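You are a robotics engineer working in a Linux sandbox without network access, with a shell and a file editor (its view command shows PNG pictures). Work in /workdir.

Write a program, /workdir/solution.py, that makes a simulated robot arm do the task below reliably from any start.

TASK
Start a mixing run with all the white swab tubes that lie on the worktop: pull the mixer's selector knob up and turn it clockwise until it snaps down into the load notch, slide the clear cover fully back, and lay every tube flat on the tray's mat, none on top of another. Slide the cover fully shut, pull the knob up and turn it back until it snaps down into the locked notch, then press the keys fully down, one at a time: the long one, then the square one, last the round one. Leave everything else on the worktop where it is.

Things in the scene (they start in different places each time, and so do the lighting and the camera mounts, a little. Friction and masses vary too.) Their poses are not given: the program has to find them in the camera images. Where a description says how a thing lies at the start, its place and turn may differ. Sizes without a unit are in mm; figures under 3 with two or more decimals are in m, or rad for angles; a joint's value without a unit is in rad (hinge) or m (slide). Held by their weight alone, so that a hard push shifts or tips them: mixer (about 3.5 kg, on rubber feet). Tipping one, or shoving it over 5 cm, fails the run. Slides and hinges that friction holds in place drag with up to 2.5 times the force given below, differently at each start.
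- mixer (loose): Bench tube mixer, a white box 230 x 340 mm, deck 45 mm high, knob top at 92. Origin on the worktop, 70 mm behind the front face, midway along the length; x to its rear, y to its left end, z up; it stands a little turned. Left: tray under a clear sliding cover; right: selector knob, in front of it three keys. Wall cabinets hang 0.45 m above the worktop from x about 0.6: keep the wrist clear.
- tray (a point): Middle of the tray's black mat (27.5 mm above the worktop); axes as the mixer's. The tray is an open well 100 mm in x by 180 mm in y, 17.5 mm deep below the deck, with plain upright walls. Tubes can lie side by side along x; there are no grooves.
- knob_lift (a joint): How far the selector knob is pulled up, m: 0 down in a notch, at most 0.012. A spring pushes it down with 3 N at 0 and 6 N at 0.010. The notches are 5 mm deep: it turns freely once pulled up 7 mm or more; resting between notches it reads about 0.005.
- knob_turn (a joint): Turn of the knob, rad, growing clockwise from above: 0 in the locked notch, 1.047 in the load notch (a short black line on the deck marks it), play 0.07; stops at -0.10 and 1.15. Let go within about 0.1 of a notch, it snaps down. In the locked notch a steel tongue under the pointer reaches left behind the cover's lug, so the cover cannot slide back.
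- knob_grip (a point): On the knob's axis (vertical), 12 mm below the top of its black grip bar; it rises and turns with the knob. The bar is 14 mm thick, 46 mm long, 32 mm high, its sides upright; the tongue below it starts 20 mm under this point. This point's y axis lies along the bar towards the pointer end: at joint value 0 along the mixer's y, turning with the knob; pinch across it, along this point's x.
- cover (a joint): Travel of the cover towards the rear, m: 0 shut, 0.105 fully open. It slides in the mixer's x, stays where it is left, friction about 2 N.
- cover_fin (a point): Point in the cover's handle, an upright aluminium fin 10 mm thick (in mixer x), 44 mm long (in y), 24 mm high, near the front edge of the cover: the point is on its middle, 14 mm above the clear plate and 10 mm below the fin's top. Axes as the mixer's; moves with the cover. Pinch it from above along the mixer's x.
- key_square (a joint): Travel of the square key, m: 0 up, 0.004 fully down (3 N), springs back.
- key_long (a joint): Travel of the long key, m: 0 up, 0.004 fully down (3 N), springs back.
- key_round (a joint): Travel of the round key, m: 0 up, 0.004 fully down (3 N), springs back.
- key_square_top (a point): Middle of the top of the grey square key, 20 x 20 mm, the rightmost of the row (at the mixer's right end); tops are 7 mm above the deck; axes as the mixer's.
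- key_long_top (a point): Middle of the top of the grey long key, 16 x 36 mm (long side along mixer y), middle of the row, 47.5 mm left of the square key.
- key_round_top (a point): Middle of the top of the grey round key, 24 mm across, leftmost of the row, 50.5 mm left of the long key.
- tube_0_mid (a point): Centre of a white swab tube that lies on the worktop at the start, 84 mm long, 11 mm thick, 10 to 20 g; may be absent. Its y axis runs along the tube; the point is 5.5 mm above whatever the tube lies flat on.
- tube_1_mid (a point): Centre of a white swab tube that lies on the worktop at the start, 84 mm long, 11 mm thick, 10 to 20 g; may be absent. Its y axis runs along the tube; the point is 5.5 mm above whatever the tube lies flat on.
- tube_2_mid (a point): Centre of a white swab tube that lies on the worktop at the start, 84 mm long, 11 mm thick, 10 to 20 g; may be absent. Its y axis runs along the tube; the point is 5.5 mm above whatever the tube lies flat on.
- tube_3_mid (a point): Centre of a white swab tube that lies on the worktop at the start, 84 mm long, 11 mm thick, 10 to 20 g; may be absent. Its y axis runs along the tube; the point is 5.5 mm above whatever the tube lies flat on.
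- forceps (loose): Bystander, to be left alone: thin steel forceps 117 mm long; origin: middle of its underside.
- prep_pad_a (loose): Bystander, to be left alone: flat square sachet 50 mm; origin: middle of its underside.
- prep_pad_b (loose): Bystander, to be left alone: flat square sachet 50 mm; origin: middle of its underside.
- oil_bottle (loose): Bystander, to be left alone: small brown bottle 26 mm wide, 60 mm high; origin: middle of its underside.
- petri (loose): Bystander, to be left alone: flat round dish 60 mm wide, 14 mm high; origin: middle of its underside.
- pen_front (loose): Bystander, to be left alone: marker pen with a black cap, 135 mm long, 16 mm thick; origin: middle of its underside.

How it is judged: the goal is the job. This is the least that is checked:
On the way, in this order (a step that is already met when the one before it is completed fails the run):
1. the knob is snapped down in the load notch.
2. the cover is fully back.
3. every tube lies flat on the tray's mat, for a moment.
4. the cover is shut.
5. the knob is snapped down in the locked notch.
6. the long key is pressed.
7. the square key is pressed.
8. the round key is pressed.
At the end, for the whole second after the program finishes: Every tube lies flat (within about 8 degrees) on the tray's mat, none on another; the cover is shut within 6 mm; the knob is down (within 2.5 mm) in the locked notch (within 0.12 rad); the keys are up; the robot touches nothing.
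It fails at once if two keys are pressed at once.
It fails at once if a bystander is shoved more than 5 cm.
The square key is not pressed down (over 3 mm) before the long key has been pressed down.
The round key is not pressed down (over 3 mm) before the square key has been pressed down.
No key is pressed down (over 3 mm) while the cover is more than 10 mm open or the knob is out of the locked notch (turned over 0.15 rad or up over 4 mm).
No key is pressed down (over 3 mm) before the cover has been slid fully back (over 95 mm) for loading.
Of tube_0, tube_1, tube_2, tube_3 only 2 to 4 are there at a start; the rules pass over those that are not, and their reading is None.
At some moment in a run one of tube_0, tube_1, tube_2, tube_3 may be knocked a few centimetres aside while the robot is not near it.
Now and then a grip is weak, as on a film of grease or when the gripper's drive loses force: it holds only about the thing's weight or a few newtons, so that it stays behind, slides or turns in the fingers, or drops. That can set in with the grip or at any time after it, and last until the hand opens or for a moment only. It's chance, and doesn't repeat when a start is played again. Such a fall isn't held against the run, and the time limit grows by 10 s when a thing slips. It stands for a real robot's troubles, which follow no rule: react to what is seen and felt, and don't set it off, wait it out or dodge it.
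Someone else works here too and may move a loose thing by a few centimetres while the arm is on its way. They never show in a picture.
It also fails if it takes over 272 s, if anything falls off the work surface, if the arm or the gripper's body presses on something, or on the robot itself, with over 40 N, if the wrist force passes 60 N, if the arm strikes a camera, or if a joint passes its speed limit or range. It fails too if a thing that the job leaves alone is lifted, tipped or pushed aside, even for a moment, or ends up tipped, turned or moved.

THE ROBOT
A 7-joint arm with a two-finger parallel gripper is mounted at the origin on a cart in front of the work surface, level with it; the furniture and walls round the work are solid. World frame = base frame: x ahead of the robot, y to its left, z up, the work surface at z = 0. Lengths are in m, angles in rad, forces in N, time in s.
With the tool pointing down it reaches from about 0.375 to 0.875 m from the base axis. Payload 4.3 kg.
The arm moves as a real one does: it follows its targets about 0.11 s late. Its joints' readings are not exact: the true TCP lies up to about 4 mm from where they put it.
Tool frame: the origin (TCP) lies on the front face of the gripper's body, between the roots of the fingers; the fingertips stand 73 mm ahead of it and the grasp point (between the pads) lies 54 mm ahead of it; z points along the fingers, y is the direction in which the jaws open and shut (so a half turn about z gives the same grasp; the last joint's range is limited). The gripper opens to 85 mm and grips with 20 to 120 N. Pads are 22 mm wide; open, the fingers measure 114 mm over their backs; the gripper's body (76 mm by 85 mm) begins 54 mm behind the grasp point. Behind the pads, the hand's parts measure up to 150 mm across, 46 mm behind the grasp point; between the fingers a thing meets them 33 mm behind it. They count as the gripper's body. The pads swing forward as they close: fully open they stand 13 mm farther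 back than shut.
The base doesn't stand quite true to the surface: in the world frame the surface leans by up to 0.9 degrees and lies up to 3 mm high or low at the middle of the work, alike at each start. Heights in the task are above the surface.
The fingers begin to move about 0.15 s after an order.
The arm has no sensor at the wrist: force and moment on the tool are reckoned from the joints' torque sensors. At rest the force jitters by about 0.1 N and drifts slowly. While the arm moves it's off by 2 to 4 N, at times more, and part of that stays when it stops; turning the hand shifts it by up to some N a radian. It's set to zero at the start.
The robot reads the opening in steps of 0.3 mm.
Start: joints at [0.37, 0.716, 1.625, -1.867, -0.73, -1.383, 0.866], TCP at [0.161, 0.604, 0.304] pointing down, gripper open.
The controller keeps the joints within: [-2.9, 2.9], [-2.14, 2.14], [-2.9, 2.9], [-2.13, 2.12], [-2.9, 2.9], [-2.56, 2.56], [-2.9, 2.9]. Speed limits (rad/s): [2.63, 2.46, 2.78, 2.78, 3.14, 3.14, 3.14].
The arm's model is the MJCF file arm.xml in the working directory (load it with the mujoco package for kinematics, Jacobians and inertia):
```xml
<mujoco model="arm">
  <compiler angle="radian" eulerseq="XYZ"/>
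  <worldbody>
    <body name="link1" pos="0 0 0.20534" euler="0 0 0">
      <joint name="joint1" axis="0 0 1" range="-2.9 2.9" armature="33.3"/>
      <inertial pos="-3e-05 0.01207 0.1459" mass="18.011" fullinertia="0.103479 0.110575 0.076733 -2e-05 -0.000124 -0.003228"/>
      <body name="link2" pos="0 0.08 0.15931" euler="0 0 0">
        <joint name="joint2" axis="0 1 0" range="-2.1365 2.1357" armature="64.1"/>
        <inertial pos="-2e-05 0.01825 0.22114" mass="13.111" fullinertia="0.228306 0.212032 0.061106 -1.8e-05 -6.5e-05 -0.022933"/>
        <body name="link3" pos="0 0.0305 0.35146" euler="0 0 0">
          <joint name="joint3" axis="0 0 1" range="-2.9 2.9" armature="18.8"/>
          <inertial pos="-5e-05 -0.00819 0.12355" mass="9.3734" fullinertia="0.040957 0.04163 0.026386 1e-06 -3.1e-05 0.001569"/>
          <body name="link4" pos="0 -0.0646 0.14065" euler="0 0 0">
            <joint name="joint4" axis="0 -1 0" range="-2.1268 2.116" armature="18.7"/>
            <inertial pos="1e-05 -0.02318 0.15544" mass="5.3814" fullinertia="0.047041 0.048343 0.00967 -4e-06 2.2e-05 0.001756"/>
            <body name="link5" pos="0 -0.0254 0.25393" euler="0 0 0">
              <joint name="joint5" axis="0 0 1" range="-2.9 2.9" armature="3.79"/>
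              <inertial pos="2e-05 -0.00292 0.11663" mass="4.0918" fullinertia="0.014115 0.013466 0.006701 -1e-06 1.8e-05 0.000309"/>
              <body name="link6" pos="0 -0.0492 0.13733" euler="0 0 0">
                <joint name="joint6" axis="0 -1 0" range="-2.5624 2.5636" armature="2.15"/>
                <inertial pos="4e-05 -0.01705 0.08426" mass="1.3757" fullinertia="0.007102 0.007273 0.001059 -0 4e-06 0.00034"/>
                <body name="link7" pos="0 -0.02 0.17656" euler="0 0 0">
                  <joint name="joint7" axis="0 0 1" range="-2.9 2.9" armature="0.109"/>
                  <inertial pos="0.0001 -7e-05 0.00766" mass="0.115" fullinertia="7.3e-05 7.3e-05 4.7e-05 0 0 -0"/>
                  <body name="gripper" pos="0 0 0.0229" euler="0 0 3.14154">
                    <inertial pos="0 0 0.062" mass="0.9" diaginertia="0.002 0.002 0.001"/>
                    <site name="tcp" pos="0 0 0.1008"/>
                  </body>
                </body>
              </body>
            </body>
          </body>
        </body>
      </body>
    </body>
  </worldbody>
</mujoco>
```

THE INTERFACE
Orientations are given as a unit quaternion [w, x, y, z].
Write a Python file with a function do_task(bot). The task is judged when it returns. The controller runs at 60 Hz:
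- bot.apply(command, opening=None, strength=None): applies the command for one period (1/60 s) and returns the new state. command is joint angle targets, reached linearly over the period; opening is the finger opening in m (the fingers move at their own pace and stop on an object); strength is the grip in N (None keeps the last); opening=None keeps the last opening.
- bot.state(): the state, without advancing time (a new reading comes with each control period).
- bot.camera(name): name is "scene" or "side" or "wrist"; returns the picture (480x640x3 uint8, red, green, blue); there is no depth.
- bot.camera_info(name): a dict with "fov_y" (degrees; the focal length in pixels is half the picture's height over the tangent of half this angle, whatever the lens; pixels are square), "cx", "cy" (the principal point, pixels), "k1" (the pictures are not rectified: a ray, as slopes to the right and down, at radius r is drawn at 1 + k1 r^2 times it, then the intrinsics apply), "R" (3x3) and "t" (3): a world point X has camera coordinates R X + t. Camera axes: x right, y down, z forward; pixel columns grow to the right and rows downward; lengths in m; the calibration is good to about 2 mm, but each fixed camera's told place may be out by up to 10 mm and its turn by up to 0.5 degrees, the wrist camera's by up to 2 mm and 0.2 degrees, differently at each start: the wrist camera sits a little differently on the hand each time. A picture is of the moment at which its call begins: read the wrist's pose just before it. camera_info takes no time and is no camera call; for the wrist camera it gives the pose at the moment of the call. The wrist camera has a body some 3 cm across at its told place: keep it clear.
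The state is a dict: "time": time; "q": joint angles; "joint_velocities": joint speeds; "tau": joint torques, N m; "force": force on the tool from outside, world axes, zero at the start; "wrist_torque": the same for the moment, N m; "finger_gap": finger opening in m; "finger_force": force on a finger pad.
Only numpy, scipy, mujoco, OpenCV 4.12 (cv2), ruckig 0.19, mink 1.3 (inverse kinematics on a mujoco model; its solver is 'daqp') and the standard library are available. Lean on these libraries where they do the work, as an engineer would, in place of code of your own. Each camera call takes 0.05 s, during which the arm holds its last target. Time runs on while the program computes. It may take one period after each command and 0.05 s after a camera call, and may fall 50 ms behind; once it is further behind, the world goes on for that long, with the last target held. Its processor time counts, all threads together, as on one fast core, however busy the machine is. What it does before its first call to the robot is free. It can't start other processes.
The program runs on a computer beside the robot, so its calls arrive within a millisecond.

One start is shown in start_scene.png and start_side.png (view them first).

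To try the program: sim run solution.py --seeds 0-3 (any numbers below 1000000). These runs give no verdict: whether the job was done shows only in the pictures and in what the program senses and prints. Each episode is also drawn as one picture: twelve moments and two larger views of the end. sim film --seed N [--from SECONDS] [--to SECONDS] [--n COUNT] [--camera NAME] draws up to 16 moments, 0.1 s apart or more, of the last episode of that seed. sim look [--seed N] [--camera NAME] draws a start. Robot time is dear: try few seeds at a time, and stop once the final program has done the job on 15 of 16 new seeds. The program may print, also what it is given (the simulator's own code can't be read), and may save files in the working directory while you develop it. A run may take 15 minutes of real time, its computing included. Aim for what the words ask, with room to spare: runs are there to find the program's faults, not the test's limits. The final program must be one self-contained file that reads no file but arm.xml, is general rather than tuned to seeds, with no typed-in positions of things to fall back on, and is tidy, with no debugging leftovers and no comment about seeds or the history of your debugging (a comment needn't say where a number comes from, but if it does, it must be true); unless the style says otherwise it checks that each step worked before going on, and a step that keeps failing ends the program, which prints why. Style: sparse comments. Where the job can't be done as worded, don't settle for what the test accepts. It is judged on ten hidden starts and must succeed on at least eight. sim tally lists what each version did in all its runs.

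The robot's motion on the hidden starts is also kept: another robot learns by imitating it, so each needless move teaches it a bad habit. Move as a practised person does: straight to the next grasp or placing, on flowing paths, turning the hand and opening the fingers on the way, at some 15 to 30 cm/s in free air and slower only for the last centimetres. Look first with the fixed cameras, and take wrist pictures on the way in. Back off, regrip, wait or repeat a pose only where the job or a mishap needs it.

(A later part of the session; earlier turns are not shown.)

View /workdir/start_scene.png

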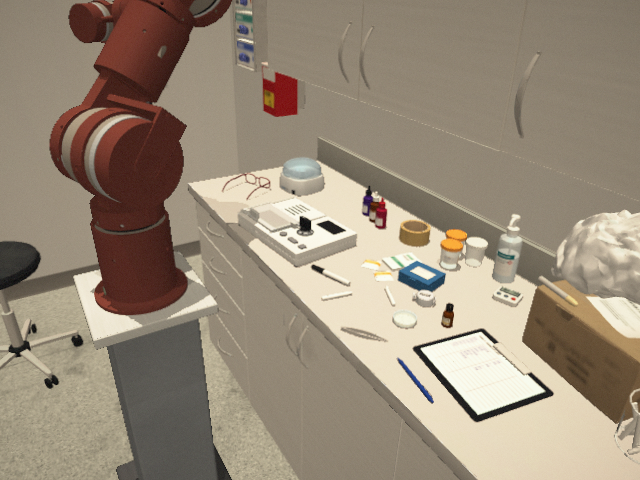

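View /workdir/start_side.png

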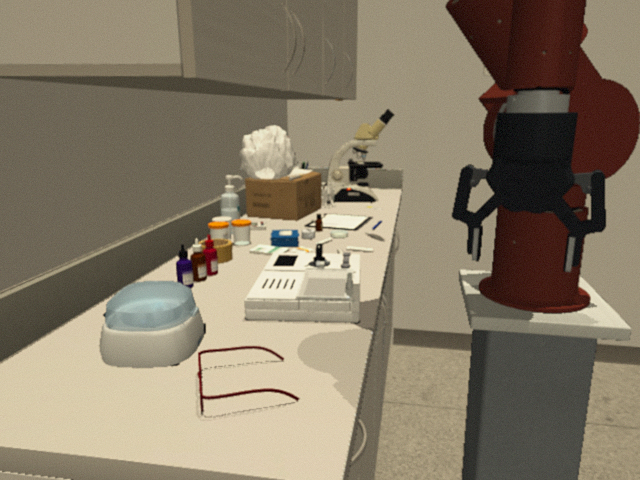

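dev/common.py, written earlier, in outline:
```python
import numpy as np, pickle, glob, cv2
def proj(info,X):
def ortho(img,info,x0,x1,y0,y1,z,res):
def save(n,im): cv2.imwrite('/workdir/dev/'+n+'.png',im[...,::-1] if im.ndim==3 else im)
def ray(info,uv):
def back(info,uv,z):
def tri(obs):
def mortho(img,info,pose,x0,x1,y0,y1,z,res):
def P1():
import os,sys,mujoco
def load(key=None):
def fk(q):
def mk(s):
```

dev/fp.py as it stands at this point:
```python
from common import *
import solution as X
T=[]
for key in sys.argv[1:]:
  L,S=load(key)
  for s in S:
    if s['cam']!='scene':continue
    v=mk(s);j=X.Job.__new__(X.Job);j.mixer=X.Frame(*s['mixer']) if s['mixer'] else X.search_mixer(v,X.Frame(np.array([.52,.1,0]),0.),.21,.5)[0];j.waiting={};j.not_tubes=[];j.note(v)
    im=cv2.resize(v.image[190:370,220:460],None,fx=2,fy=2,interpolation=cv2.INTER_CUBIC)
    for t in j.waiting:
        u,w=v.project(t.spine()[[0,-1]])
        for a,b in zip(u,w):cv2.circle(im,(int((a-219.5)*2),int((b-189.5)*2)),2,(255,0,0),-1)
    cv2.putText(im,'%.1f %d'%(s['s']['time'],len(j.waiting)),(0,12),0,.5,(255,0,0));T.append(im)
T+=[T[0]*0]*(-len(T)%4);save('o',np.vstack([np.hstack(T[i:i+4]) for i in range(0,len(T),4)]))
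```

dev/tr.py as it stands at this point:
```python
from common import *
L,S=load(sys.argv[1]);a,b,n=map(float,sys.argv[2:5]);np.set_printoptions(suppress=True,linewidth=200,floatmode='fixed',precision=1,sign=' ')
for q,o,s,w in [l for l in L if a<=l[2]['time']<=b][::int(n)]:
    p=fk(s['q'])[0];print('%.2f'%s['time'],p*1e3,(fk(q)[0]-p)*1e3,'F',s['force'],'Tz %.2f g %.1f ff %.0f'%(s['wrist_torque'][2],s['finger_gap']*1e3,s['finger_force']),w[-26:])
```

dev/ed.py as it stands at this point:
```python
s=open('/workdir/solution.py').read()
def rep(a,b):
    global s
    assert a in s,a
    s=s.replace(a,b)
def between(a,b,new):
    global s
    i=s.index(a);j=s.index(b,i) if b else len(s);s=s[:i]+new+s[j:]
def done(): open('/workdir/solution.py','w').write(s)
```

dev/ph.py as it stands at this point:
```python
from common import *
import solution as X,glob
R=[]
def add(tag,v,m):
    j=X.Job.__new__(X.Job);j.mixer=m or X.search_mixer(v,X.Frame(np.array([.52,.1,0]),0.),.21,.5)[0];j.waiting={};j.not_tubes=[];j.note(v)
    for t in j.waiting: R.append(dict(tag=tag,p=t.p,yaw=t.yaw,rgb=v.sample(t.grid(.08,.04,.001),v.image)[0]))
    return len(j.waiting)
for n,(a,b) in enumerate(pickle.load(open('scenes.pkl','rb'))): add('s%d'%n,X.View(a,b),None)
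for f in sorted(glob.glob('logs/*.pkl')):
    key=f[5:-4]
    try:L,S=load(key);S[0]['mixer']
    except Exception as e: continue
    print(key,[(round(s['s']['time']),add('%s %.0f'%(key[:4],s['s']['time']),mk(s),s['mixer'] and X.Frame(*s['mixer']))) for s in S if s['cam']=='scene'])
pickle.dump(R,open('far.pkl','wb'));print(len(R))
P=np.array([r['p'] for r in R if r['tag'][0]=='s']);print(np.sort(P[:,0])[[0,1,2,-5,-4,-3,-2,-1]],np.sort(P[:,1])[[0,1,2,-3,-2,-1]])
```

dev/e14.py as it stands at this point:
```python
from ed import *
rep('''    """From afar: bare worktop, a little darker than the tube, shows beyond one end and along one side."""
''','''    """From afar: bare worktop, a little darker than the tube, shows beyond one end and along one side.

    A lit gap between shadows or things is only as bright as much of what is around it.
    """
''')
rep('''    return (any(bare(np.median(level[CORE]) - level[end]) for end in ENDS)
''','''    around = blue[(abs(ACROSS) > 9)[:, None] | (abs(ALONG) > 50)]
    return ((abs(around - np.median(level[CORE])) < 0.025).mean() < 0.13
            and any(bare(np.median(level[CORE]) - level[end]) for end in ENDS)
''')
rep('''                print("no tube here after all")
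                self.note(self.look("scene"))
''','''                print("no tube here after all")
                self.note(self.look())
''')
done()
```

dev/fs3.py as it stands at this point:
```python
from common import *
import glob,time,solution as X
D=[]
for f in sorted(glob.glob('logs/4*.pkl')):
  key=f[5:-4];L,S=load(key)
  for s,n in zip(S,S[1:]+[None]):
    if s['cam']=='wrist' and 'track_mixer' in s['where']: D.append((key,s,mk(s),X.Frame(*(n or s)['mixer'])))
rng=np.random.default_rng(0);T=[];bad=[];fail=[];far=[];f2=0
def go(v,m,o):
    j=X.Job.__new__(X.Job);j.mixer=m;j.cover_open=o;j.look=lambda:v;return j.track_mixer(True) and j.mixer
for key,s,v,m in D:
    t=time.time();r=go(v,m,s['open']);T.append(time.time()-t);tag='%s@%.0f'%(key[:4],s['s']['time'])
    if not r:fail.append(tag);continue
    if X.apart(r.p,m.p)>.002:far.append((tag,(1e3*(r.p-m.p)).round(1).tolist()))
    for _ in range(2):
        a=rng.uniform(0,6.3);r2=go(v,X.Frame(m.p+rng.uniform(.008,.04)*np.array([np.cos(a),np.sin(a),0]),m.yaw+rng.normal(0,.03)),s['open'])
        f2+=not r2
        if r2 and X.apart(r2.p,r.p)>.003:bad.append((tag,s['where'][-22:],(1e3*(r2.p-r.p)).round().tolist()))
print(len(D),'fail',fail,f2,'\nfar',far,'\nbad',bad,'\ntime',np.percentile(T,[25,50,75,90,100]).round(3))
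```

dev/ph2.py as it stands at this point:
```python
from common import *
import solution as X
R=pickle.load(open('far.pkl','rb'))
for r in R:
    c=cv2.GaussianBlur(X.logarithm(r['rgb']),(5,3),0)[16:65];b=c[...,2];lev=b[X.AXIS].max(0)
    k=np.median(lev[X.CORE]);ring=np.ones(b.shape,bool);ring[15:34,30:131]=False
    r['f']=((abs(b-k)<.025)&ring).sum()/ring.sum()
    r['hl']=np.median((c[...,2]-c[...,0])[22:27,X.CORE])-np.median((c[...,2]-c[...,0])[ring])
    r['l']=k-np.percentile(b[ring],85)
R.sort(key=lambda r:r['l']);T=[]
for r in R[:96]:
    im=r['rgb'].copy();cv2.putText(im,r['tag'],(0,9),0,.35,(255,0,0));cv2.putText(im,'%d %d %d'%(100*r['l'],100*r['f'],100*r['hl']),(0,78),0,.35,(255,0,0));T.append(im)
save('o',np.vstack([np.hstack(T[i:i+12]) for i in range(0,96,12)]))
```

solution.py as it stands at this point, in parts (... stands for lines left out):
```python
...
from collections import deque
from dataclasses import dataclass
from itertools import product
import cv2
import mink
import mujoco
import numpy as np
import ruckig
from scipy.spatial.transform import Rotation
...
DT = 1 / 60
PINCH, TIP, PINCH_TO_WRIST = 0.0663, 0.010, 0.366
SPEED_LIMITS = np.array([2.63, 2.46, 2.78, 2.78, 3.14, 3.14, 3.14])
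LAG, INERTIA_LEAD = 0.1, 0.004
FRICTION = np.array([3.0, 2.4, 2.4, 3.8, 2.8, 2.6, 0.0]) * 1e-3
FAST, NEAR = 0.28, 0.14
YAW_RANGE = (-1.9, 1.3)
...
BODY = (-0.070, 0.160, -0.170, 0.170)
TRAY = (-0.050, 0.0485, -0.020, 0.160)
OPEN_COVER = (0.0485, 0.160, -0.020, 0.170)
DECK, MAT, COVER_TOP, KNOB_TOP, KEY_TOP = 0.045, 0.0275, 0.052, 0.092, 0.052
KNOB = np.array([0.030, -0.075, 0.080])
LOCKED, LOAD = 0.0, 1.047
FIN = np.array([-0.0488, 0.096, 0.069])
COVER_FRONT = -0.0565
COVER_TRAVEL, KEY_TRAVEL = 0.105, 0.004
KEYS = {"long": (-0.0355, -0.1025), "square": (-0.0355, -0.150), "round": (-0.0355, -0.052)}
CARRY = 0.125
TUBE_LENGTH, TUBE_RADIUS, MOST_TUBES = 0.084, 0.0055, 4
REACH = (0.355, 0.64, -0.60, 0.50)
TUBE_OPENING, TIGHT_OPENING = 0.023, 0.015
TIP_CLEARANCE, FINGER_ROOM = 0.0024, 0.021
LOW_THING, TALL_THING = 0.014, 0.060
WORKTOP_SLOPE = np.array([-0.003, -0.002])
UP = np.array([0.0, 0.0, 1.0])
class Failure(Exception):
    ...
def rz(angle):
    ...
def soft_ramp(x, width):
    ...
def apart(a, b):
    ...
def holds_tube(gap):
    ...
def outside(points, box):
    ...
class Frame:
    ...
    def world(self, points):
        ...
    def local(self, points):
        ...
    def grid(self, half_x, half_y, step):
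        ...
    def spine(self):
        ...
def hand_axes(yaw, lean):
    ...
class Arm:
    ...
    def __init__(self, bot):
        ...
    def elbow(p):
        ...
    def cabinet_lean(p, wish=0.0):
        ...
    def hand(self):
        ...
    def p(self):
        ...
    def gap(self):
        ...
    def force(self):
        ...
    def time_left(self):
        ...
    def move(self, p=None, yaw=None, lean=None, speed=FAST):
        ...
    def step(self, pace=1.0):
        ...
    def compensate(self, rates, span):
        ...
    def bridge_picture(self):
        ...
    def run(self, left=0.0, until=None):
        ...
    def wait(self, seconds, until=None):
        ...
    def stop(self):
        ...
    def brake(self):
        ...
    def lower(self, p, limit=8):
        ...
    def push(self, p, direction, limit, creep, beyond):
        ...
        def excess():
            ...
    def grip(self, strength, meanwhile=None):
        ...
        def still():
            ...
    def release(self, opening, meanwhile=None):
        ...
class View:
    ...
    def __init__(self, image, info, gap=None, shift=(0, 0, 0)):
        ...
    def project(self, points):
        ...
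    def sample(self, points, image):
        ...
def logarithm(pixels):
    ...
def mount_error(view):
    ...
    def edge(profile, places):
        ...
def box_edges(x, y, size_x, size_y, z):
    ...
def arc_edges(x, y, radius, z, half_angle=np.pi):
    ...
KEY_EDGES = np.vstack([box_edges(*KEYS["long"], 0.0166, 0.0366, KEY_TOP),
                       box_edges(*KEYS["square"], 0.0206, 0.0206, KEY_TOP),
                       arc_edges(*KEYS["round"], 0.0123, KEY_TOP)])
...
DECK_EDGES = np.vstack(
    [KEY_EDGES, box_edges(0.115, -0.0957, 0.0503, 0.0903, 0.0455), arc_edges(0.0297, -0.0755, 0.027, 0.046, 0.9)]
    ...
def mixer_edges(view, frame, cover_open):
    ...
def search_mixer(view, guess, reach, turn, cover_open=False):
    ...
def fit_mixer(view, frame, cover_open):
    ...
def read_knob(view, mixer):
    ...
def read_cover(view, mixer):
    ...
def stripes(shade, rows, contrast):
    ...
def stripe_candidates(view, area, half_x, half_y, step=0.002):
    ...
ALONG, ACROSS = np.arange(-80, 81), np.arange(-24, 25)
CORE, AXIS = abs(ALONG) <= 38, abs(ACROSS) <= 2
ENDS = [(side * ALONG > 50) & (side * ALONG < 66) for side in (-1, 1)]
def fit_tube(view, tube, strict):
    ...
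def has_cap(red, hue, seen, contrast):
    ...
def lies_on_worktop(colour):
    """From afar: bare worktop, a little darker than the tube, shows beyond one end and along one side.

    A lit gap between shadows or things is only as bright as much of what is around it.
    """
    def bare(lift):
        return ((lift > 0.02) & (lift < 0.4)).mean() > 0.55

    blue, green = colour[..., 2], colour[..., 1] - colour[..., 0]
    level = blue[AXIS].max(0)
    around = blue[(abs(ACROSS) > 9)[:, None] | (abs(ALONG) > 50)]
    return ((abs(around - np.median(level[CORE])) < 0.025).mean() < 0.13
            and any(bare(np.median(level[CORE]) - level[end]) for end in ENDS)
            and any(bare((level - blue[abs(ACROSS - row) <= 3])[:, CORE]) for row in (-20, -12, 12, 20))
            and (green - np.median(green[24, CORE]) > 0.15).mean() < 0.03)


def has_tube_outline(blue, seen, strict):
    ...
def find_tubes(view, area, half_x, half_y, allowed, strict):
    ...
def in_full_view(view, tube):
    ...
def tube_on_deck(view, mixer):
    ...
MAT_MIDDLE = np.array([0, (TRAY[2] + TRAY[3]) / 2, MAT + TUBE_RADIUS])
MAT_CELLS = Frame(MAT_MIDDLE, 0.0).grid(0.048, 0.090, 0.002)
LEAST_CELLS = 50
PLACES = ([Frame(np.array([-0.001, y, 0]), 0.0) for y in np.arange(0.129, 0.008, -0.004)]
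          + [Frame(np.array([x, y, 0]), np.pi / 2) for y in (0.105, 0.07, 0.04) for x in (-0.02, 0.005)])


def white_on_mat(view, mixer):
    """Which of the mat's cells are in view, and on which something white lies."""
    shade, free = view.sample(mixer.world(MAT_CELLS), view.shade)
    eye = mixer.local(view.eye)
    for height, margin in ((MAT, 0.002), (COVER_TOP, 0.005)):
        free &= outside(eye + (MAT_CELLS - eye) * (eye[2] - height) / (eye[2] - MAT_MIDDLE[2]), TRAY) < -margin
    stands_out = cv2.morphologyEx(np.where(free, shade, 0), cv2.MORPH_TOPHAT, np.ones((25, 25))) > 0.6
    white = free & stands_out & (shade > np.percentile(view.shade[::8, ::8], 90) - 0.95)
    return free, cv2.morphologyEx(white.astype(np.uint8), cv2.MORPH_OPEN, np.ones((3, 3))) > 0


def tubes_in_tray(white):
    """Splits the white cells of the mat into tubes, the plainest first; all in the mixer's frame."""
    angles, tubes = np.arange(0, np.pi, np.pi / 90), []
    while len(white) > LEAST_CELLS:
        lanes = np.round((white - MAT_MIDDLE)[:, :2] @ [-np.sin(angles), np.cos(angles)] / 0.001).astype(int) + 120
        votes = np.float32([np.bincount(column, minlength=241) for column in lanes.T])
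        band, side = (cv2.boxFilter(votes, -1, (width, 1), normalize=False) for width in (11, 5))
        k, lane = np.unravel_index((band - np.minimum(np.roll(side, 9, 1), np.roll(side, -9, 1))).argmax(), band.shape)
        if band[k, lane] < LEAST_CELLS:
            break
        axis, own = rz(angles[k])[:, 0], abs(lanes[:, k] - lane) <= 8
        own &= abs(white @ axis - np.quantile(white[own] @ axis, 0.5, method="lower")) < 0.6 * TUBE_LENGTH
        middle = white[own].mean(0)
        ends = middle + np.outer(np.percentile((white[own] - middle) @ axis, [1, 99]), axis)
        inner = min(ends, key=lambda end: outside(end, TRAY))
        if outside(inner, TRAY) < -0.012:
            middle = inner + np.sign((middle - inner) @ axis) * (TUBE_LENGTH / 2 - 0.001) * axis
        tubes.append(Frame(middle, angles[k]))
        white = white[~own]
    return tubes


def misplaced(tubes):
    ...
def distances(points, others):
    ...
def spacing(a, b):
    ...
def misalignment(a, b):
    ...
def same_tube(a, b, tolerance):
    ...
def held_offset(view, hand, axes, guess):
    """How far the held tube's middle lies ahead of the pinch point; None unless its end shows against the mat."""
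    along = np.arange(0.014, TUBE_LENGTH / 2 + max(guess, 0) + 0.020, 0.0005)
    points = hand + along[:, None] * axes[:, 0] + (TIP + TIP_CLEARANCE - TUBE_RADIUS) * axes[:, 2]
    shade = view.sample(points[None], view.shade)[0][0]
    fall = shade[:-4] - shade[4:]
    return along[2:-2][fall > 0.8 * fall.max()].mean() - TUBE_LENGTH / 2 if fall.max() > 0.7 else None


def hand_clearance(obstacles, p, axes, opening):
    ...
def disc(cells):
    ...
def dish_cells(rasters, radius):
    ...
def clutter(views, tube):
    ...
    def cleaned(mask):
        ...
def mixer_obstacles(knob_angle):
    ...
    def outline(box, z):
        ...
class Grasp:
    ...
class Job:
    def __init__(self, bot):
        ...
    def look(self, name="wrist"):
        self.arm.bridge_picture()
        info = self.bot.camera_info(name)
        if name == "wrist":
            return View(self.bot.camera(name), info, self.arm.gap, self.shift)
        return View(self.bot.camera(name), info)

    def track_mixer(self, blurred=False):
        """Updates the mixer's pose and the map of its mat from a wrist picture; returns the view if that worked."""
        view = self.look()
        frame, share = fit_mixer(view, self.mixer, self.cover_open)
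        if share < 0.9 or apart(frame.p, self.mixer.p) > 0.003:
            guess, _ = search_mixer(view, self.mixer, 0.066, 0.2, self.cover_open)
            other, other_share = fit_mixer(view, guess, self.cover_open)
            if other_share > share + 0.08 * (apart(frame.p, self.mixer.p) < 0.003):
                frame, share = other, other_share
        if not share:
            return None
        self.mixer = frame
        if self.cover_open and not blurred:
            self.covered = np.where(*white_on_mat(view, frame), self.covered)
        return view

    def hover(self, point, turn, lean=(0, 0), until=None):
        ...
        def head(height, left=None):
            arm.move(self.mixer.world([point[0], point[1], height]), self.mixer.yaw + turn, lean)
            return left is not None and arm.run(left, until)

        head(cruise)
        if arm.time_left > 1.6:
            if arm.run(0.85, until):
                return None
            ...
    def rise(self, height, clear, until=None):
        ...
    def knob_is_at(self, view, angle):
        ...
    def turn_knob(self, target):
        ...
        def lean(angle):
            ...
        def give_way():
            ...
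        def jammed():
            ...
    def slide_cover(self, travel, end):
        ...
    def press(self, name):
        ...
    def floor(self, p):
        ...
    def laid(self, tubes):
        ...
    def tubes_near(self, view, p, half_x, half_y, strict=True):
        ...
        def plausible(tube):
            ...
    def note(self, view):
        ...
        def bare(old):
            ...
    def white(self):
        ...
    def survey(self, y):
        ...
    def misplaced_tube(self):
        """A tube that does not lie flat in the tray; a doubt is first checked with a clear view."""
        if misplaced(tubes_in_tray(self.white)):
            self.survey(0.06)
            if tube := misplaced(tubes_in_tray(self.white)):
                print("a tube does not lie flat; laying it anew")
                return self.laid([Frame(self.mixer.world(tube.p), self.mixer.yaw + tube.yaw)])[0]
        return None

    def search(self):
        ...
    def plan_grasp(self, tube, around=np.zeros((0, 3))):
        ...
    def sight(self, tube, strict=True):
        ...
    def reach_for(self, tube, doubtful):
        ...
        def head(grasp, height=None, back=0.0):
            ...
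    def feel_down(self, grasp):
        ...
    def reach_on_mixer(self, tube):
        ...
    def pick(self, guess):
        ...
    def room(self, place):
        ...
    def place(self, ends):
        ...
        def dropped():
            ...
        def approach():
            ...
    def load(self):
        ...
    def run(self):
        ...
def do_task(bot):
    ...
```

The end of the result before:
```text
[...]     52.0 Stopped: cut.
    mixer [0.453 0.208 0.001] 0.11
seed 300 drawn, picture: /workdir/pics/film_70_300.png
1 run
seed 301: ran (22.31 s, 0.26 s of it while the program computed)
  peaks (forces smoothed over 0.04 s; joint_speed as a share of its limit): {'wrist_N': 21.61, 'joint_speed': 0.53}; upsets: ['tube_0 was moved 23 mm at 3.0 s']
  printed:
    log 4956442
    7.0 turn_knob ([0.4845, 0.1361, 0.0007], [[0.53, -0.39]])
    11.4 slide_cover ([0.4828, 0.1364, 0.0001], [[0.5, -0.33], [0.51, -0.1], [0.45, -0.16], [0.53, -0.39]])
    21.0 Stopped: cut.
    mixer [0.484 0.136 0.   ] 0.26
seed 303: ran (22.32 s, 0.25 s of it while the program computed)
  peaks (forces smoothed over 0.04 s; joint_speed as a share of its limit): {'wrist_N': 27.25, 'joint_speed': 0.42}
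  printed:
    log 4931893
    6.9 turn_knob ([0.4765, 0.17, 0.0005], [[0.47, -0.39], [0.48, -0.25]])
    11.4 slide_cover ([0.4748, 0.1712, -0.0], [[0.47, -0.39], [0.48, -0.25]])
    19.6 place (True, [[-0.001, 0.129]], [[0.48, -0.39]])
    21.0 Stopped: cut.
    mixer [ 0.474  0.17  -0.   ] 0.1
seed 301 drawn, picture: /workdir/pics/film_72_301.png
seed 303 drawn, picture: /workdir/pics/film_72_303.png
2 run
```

```bash
cd /workdir/dev && cat > mm.py <<'EOF'
from common import *
import solution as X
T=[]
for key,t1 in zip(sys.argv[1::2],sys.argv[2::2]):
  L,S=load(key);cov=np.zeros(X.MAT_CELLS.shape[:2],bool)
  for s,n in zip(S[2:],S[3:]+[None]):
    if s['cam']!='wrist' or not s['open'] or 'track_mixer' not in s['where'] or s['s']['time']>float(t1):continue
    v=mk(s);m,sh=X.fit_mixer(v,X.Frame(*(n or s)['mixer']),True)
    fr,wh=X.white_on_mat(v,m)
    im=v.sample(m.world(X.MAT_CELLS),v.image)[0]
    im=cv2.resize(np.hstack([im,np.dstack([wh*255,wh*255,fr*90]).astype(np.uint8)]),None,fx=3,fy=3,interpolation=0)
    cv2.putText(im,'%s %.1f %.2f'%(key[:4],s['s']['time'],sh),(0,14),0,.5,(255,0,0))
    T.append(np.vstack([im,cv2.resize(v.image,(im.shape[1],220))]));print(s['s']['time'],m.p.round(4),round(m.yaw,3))
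T+=[T[0]*0]*(-len(T)%6);save('o2',np.vstack([np.hstack(T[i:i+6]) for i in range(0,len(T),6)]))
EOF
python mm.py 4734479 26 4956442 22; python fp.py 4956442; python tr.py 4931893 14.3 15.8 3
```

View /workdir/dev/o2.png

View /workdir/dev/o.png

```text
11.1333 [0.4528 0.2097 0.0007] 0.105
17.0333 [0.4539 0.2078 0.0006] 0.108
17.55 [0.4531 0.2084 0.0006] 0.107
17.8667 [0.4527 0.2084 0.0006] 0.105
19.7833 [0.4529 0.2084 0.0006] 0.107
20.6833 [0.4534 0.208  0.0006] 0.109
11.375 [4.828e-01 1.364e-01 1.000e-04] 0.26
13.0917 [4.835e-01 1.357e-01 2.000e-04] 0.265
19.0583 [4.844e-01 1.354e-01 2.000e-04] 0.265
19.575 [4.831e-01 1.359e-01 2.000e-04] 0.261
20.3583 [4.835e-01 1.359e-01 2.000e-04] 0.262
14.30 [ 472.6 -250.9   57.6] [  3.8   0.9 -11.9] F [-7.3  1.0  2.7] Tz 0.67 g 24.2 ff 0 load/pick/reach_for/lower
14.35 [ 472.0 -250.0   49.7] [  2.6   1.6 -10.6] F [-7.5  1.5  3.5] Tz 0.67 g 23.2 ff 0 load/pick/reach_for/lower
14.40 [ 471.5 -249.0   42.5] [ 3.0  1.3 -9.0] F [-7.5  1.6  3.2] Tz 0.65 g 22.9 ff 0 load/pick/reach_for/lower
14.45 [ 471.3 -248.0   36.1] [ 4.0 -0.1 -7.4] F [-7.2  1.2  2.2] Tz 0.65 g 22.9 ff 0 load/pick/reach_for/lower
14.50 [ 471.4 -247.2   30.7] [ 4.0 -1.0 -6.4] F [-6.9  2.1  2.3] Tz 0.60 g 22.9 ff 0 load/pick/reach_for/lower
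14.55 [ 471.6 -247.4   26.2] [ 3.7 -0.9 -5.6] F [-7.2  1.7  3.1] Tz 0.62 g 22.9 ff 0 load/pick/reach_for/lower
14.60 [ 472.0 -248.0   22.5] [ 3.1 -0.2 -4.7] F [-7.3  1.9  3.4] Tz 0.59 g 22.9 ff 0 load/pick/reach_for/lower
14.65 [ 472.8 -248.4   19.6] [ 1.9  0.4 -3.8] F [-6.8  1.8  2.9] Tz 0.56 g 22.9 ff 0 load/pick/reach_for/lower
14.70 [ 473.6 -248.4   17.3] [-0.4  1.0 -3.3] F [-7.3  1.6  2.7] Tz 0.64 g 22.9 ff 0 load/pick/reach_for/lower
14.75 [ 474.1 -248.1   15.5] [-2.1  1.0 -2.8] F [-8.2  1.2  2.6] Tz 0.77 g 22.9 ff 0 load/pick/grip
14.80 [ 474.7 -247.7   14.4] [-3.1  0.5 -2.0] F [-7.5  1.0  2.7] Tz 0.73 g 22.9 ff 0 load/pick/grip/wait
14.85 [ 475.4 -247.6   13.9] [-3.9 -0.1 -1.4] F [-7.9  1.1  2.7] Tz 0.75 g 22.9 ff 0 load/pick/grip/wait
14.90 [ 475.9 -247.6   13.8] [-4.3 -0.5 -1.0] F [-7.7  1.2  2.7] Tz 0.77 g 21.6 ff 0 load/pick/grip/wait
14.95 [ 476.0 -247.8   13.8] [-4.2 -0.5 -0.7] F [-8.0  1.2  2.5] Tz 0.79 g 14.5 ff 0 load/pick/grip/wait
15.00 [ 475.6 -248.2   13.8] [-3.7 -0.2 -0.5] F [-5.7  3.2 18.0] Tz 0.75 g 10.0 ff 24 load/pick/grip/wait
15.05 [ 475.3 -248.5   13.7] [-3.4  0.4  0.2] F [-5.2  6.7 33.1] Tz 0.72 g 10.0 ff 25 load/place/rise
15.10 [ 475.1 -248.7   13.8] [-3.5  1.2  1.2] F [-5.4  5.2 23.8] Tz 0.70 g 10.0 ff 24 load/place/rise
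15.15 [ 475.1 -248.8   14.0] [-3.4  1.6  2.1] F [-7.7  1.8  1.9] Tz 0.68 g 10.0 ff 22 load/place/rise
15.20 [ 475.3 -248.9   14.6] [-3.4  1.6  3.4] F [-7.9  1.8  1.4] Tz 0.68 g 10.0 ff 22 load/place/rise
15.25 [ 475.5 -249.1   15.5] [-3.6  1.5  5.6] F [-7.2  1.6  0.8] Tz 0.64 g 10.0 ff 22 load/place/rise
15.30 [ 475.0 -248.8   17.2] [-3.0  1.0  8.3] F [-7.0  1.7 -0.0] Tz 0.61 g 10.0 ff 22 load/place/rise
15.35 [ 473.8 -248.3   20.0] [-1.7  0.3 11.3] F [-6.6  2.0  0.4] Tz 0.55 g 10.0 ff 22 load/place/rise
15.40 [ 472.8 -247.9   24.1] [-0.5  0.1 14.1] F [-6.6  2.2 -0.5] Tz 0.49 g 10.0 ff 22 load/place/approach/hover
15.45 [ 472.2 -247.7   29.9] [  0.5   1.4  16.6] F [-6.8  2.0 -0.2] Tz 0.54 g 10.0 ff 22 load/place/approach/hover
15.50 [ 472.1 -247.5   37.3] [  1.6   4.2  18.4] F [-7.1  1.6 -0.5] Tz 0.54 g 10.0 ff 22 load/place/approach/hover
15.55 [ 472.6 -246.8   46.1] [  1.4   5.7  19.2] F [-7.5  0.3 -0.7] Tz 0.66 g 10.0 ff 22 load/place/approach/hover
15.60 [ 473.5 -245.1   55.8] [  0.4   7.3  19.3] F [-6.6  0.7 -0.3] Tz 0.61 g 10.0 ff 22 load/place/approach/hover
15.65 [ 474.8 -242.2   66.0] [  0.1   8.4  19.1] F [-7.1 -0.2 -0.3] Tz 0.76 g 10.0 ff 22 load/place/approach/hover
15.70 [ 475.8 -238.7   76.5] [-0.4 10.3 17.9] F [-6.6  0.0  1.0] Tz 0.69 g 10.0 ff 22 load/place/approach/hover
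15.75 [ 476.3 -234.4   86.7] [-1.0 13.5 15.7] F [-7.2  0.3  1.2] Tz 0.71 g 10.0 ff 22 load/place/approach/hover
15.80 [ 476.0 -229.1   96.2] [-1.1 17.2 12.9] F [-6.4 -0.1  0.8] Tz 0.61 g 10.0 ff 22 load/place/approach/hover
```

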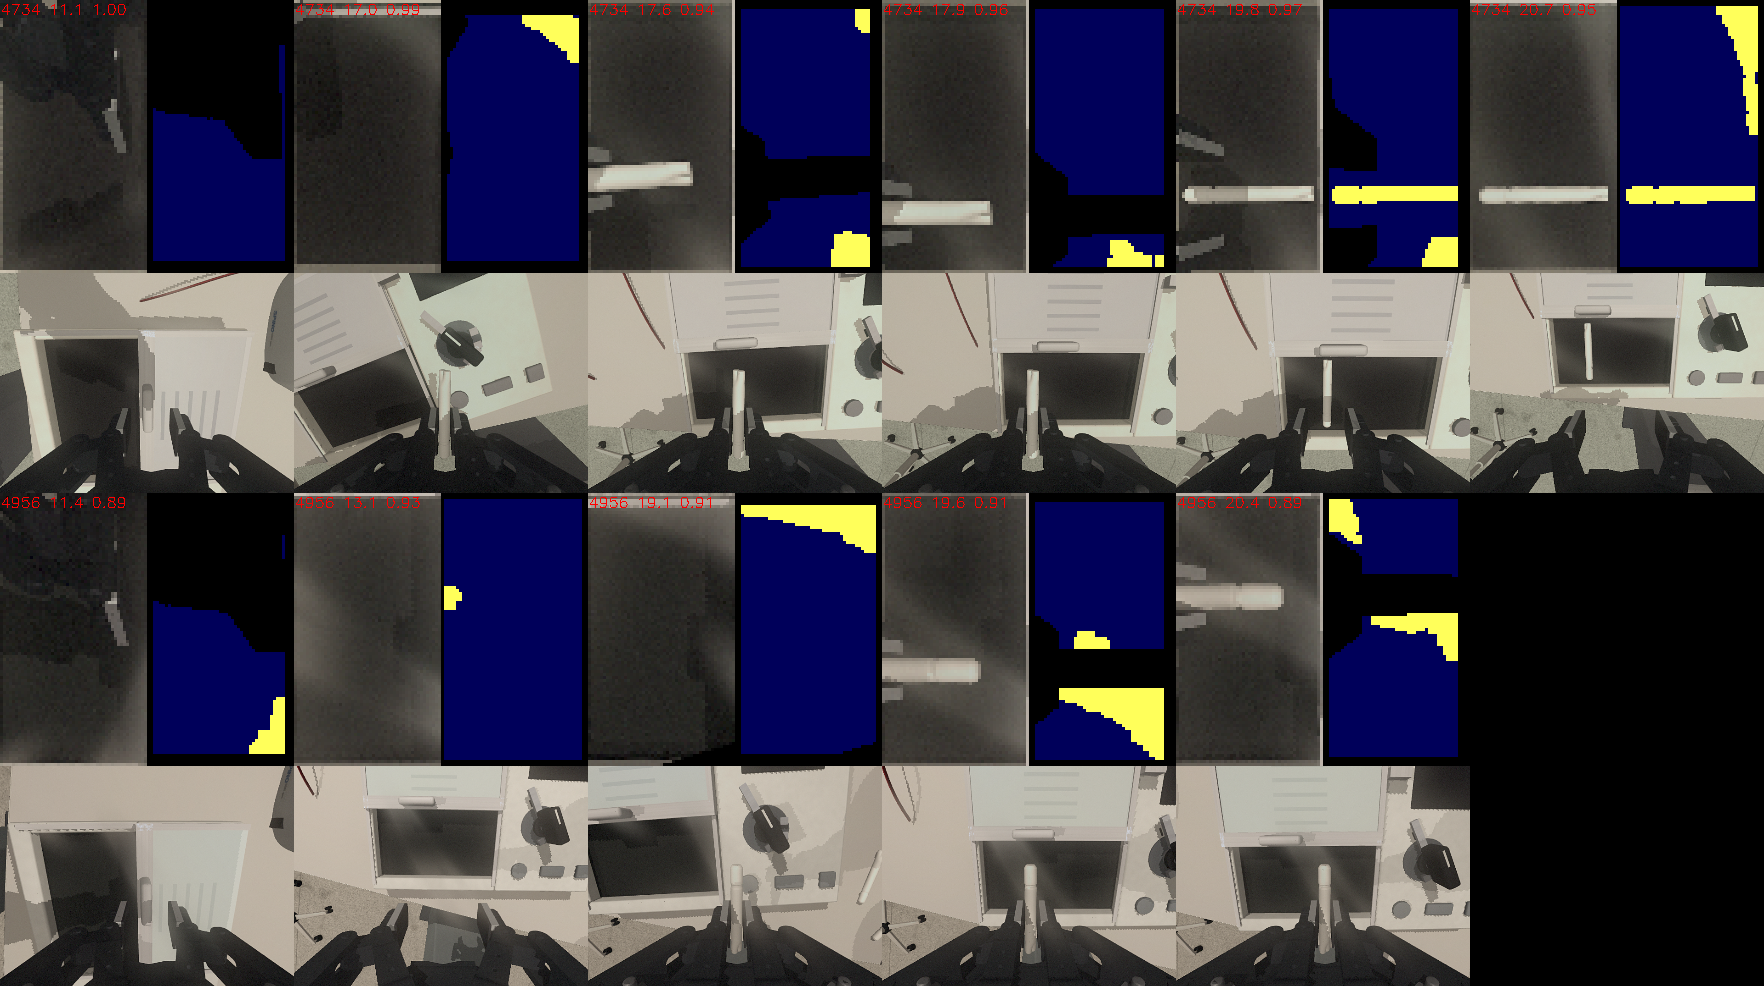

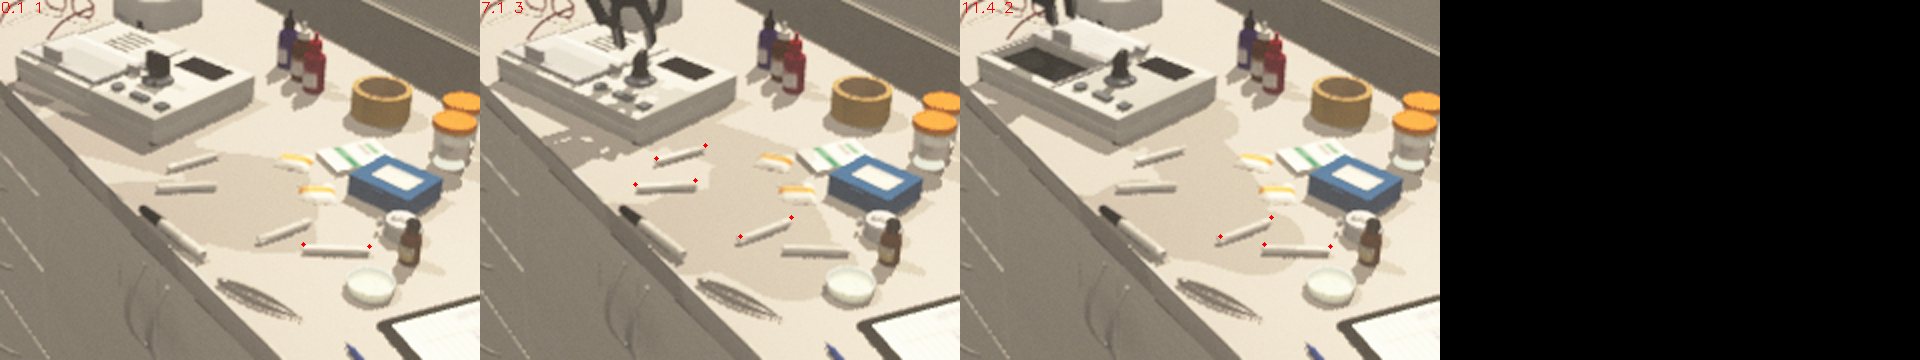

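```bash
cd /workdir/dev && cat > e21.py <<'EOF'
from ed import *
rep('''along one side.

    A lit gap between shadows or things is only as bright as much of what is around it.
    """
''','''along one side."""
''')
rep('''    around = blue[(abs(ACROSS) > 9)[:, None] | (abs(ALONG) > 50)]
    return ((abs(around - np.median(level[CORE])) < 0.025).mean() < 0.13
            and any(bare(np.median(level[CORE]) - level[end]) for end in ENDS)
''','''    return (any(bare(np.median(level[CORE]) - level[end]) for end in ENDS)
''')
between('''def white_on_mat(view, mixer):''','''def tubes_in_tray''','''def white_on_mat(view, mixer):
    """Which of the mat's cells are in view, and on which something white lies. Glare has no sharp outline."""
    rgb, free = view.sample(mixer.world(MAT_CELLS), view.image)
    eye = mixer.local(view.eye)
    for height, margin in ((MAT, 0.002), (COVER_TOP, 0.005)):
        free &= outside(eye + (MAT_CELLS - eye) * (eye[2] - height) / (eye[2] - MAT_MIDDLE[2]), TRAY) < -margin
    level = rgb.mean(2, dtype=np.float32) / np.percentile(view.image[::8, ::8], 90)
    ground = cv2.erode(np.where(free, level, 9), disc(11))
    white = free & (level > ground + 0.2)
    outline = free & (level > cv2.erode(np.where(free, level, 9), disc(5)) + 0.16)
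    white &= cv2.dilate(outline.astype(np.uint8), disc(9)) > 0
    return free, cv2.morphologyEx(white.astype(np.uint8), cv2.MORPH_OPEN, np.ones((3, 3))) > 0


''')
rep('''        if misplaced(tubes_in_tray(self.white)):
            self.survey(0.06)
            if tube := misplaced(tubes_in_tray(self.white)):''','''        if misplaced(tubes_in_tray(self.white)[:self.loaded]):
            self.survey(0.06)
            if tube := misplaced(tubes_in_tray(self.white)[:self.loaded]):''')
rep("if fall.max() > 0.7 else None","if fall.max() > 0.5 else None")
done()
EOF
cp ../solution.py v32.py; python e21.py; cat > wm.py <<'EOF'
from common import *
import solution as X,v32 as O,glob
T=[];n=0
for f in sorted(glob.glob('logs/4*.pkl'))+['logs/e3.pkl','logs/d3.pkl','logs/f1.pkl']:
  key=f[5:-4];L,S=load(key)
  for s,nx in zip(S[2:],S[3:]+[None]):
    if s['cam']!='wrist' or not s['open'] or 'track_mixer' not in s['where']:continue
    v=mk(s);m,sh=X.fit_mixer(v,X.Frame(*(nx or s)['mixer']),True);fr,a=X.white_on_mat(v,m);_,b=O.white_on_mat(v,m);n+=1
    k=np.ones((3,3),np.uint8);d=(a&(cv2.dilate(b.astype(np.uint8),k)==0)).sum()+(b&(cv2.dilate(a.astype(np.uint8),k)==0)).sum()
    if d>6:
        im=cv2.resize(np.hstack([v.sample(m.world(X.MAT_CELLS),v.image)[0],np.dstack([b*255,a*255,fr*90]).astype(np.uint8)]),None,fx=1.9,fy=1.9,interpolation=0);cv2.putText(im,'%s %.1f'%(key[:4],s['s']['time']),(0,10),0,.4,(0,255,255));T.append(im)
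print(n,len(T));T+=[T[0]*0]*(-len(T)%10);save('o2',np.vstack([np.hstack(T[i:i+10]) for i in range(0,len(T),10)]))
EOF
python wm.py; python ph.py | grep -E '^(4956|4963|4734|4931|4725|4790)'; sed -i 's/R.sort(key=lambda r:r\[.l.\])/R.sort(key=lambda r:-r["f"])/; s/R\[:96\]/R[:48]/; s/range(0,96,12)/range(0,48,12)/' ph2.py; python ph2.py
python - <<'EOF'
from common import *
import glob,solution as X
for f in sorted(glob.glob('logs/4*.pkl')):
  key=f[5:-4];L,S=load(key);r=[]
  for i in range(1,len(L)-30):
    if L[i-1][3].endswith('pick/grip/wait') and not L[i][3].endswith('pick/grip/wait'):
        s=L[i][2];p,ax=fk(s['q']);m=[x for x in S if x['s']['time']<s['time']][-1]['mixer'][0]
        F=[l[2]['force'][2] for l in L[i-14:i+10]];fl=m[2]+X.WORKTOP_SLOPE@(p-m)[:2]
        r.append('(%.2f %.2f) z%.1f F%.0f g%.1f t%.2f'%(p[0],p[1],1e3*(p[2]-fl),max(F)-F[0],s['finger_gap']*1e3,abs(ax[2,1])))
  print(key,*r,sep=' | ')
EOF
```

View /workdir/dev/o2.png

View /workdir/dev/o.png

```text
282 32
4725469 [(0, 3), (7, 3), (11, 3)]
4734479 [(0, 4), (7, 4), (11, 4), (19, 3), (26, 3), (33, 3), (41, 3), (50, 2)]
4790053 [(0, 5), (11, 4)]
4931893 [(0, 2), (7, 2), (11, 2), (19, 1)]
4956442 [(0, 3), (7, 4), (11, 3)]
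4963623 [(0, 4), (11, 3), (15, 3), (21, 2), (29, 1), (34, 1), (37, 4), (41, 1), (45, 1), (47, 2), (50, 1)]
4685251 | (0.53 -0.26) z12.6 F16 g10.0 t0.01 | (0.52 -0.23) z12.8 F16 g10.0 t0.01
4687590 | (0.44 -0.11) z12.7 F17 g10.0 t0.00 | (0.45 0.13) z39.8 F1 g10.3 t0.00 | (0.48 -0.25) z13.0 F17 g10.0 t0.00 | (0.47 0.04) z59.4 F2 g10.6 t0.15 | (0.50 -0.35) z13.8 F15 g10.0 t0.00 | (0.50 -0.34) z13.8 F15 g10.0 t0.00
4702155 | (0.45 -0.15) z13.2 F16 g10.0 t0.00 | (0.44 -0.22) z13.5 F18 g10.0 t0.00 | (0.44 -0.22) z13.3 F17 g10.0 t0.00 | (0.52 -0.27) z13.2 F4 g10.0 t0.00 | (0.49 -0.42) z14.4 F15 g10.0 t0.00
4716988
4725469 | (0.52 -0.26) z12.8 F16 g10.0 t0.00
4734479 | (0.44 -0.21) z12.4 F18 g10.0 t0.00 | (0.49 0.23) z59.6 F10 g0.0 t0.01 | (0.49 0.23) z59.5 F14 g0.0 t0.01 | (0.49 0.23) z59.5 F15 g0.3 t0.01 | (0.45 -0.30) z12.4 F22 g10.0 t0.00
4749319 | (0.44 -0.17) z13.0 F16 g10.0 t0.00 | (0.45 -0.27) z12.8 F17 g10.0 t0.00 | (0.51 -0.32) z13.4 F14 g10.0 t0.00
4757494 | (0.53 -0.12) z12.9 F4 g10.0 t0.00 | (0.47 -0.18) z12.3 F17 g10.0 t0.00 | (0.48 -0.31) z12.8 F16 g10.0 t0.00 | (0.48 -0.31) z12.8 F16 g10.0 t0.00 | (0.49 -0.40) z13.1 F16 g10.0 t0.00
4760730 | (0.44 -0.14) z12.9 F18 g10.0 t0.00 | (0.48 -0.45) z12.9 F16 g10.0 t0.00
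4775157 | (0.44 -0.30) z12.8 F18 g10.0 t0.00 | (0.52 -0.37) z21.4 F1 g9.3 t0.01
4790053 | (0.48 -0.17) z12.7 F14 g10.0 t0.00
4804404 | (0.54 -0.19) z12.9 F16 g10.0 t0.01 | (0.42 -0.28) z12.3 F17 g10.0 t0.00 | (0.56 -0.36) z13.5 F10 g10.0 t0.06
4805386 | (0.47 -0.12) z12.6 F17 g10.0 t0.00 | (0.47 -0.26) z12.5 F16 g10.0 t0.00 | (0.57 -0.33) z13.3 F0 g10.0 t0.04
4819787 | (0.45 -0.16) z12.9 F15 g10.0 t0.00 | (0.57 -0.33) z13.4 F0 g10.0 t0.06
4844018 | (0.45 -0.15) z12.2 F16 g10.0 t0.00 | (0.55 -0.18) z13.2 F0 g10.0 t0.00 | (0.52 -0.30) z12.9 F17 g10.0 t0.00 | (0.48 -0.37) z12.9 F16 g10.0 t0.00
4857926 | (0.42 -0.11) z12.6 F17 g10.0 t0.00
4866846 | (0.55 -0.26) z13.3 F12 g10.0 t0.05 | (0.45 -0.30) z12.6 F16 g10.0 t0.00 | (0.42 -0.42) z12.6 F17 g10.0 t0.00 | (0.49 -0.47) z12.7 F16 g10.0 t0.00
4871453 | (0.52 -0.13) z12.9 F16 g10.0 t0.00 | (0.40 -0.16) z12.7 F20 g10.0 t0.00 | (0.49 -0.34) z12.7 F16 g10.0 t0.00 | (0.43 -0.39) z12.7 F18 g10.0 t0.00
4898421 | (0.50 -0.13) z13.6 F16 g10.0 t0.00 | (0.48 0.08) z64.1 F1 g10.0 t0.00 | (0.50 -0.25) z13.9 F15 g10.0 t0.00 | (0.42 -0.32) z12.7 F17 g10.0 t0.00 | (0.45 -0.41) z12.4 F17 g10.0 t0.00 | (0.45 -0.41) z11.9 F17 g10.0 t0.00 | (0.41 0.33) z58.6 F0 g0.0 t0.00 | (0.43 0.28) z39.8 F0 g10.3 t0.00
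4931893 | (0.48 -0.25) z12.9 F30 g10.0 t0.00
4956442 | (0.49 -0.34) z12.8 F26 g10.0 t0.00
4963623 | (0.47 -0.14) z12.5 F17 g10.0 t0.00 | (0.47 -0.29) z12.7 F17 g10.0 t0.00
```

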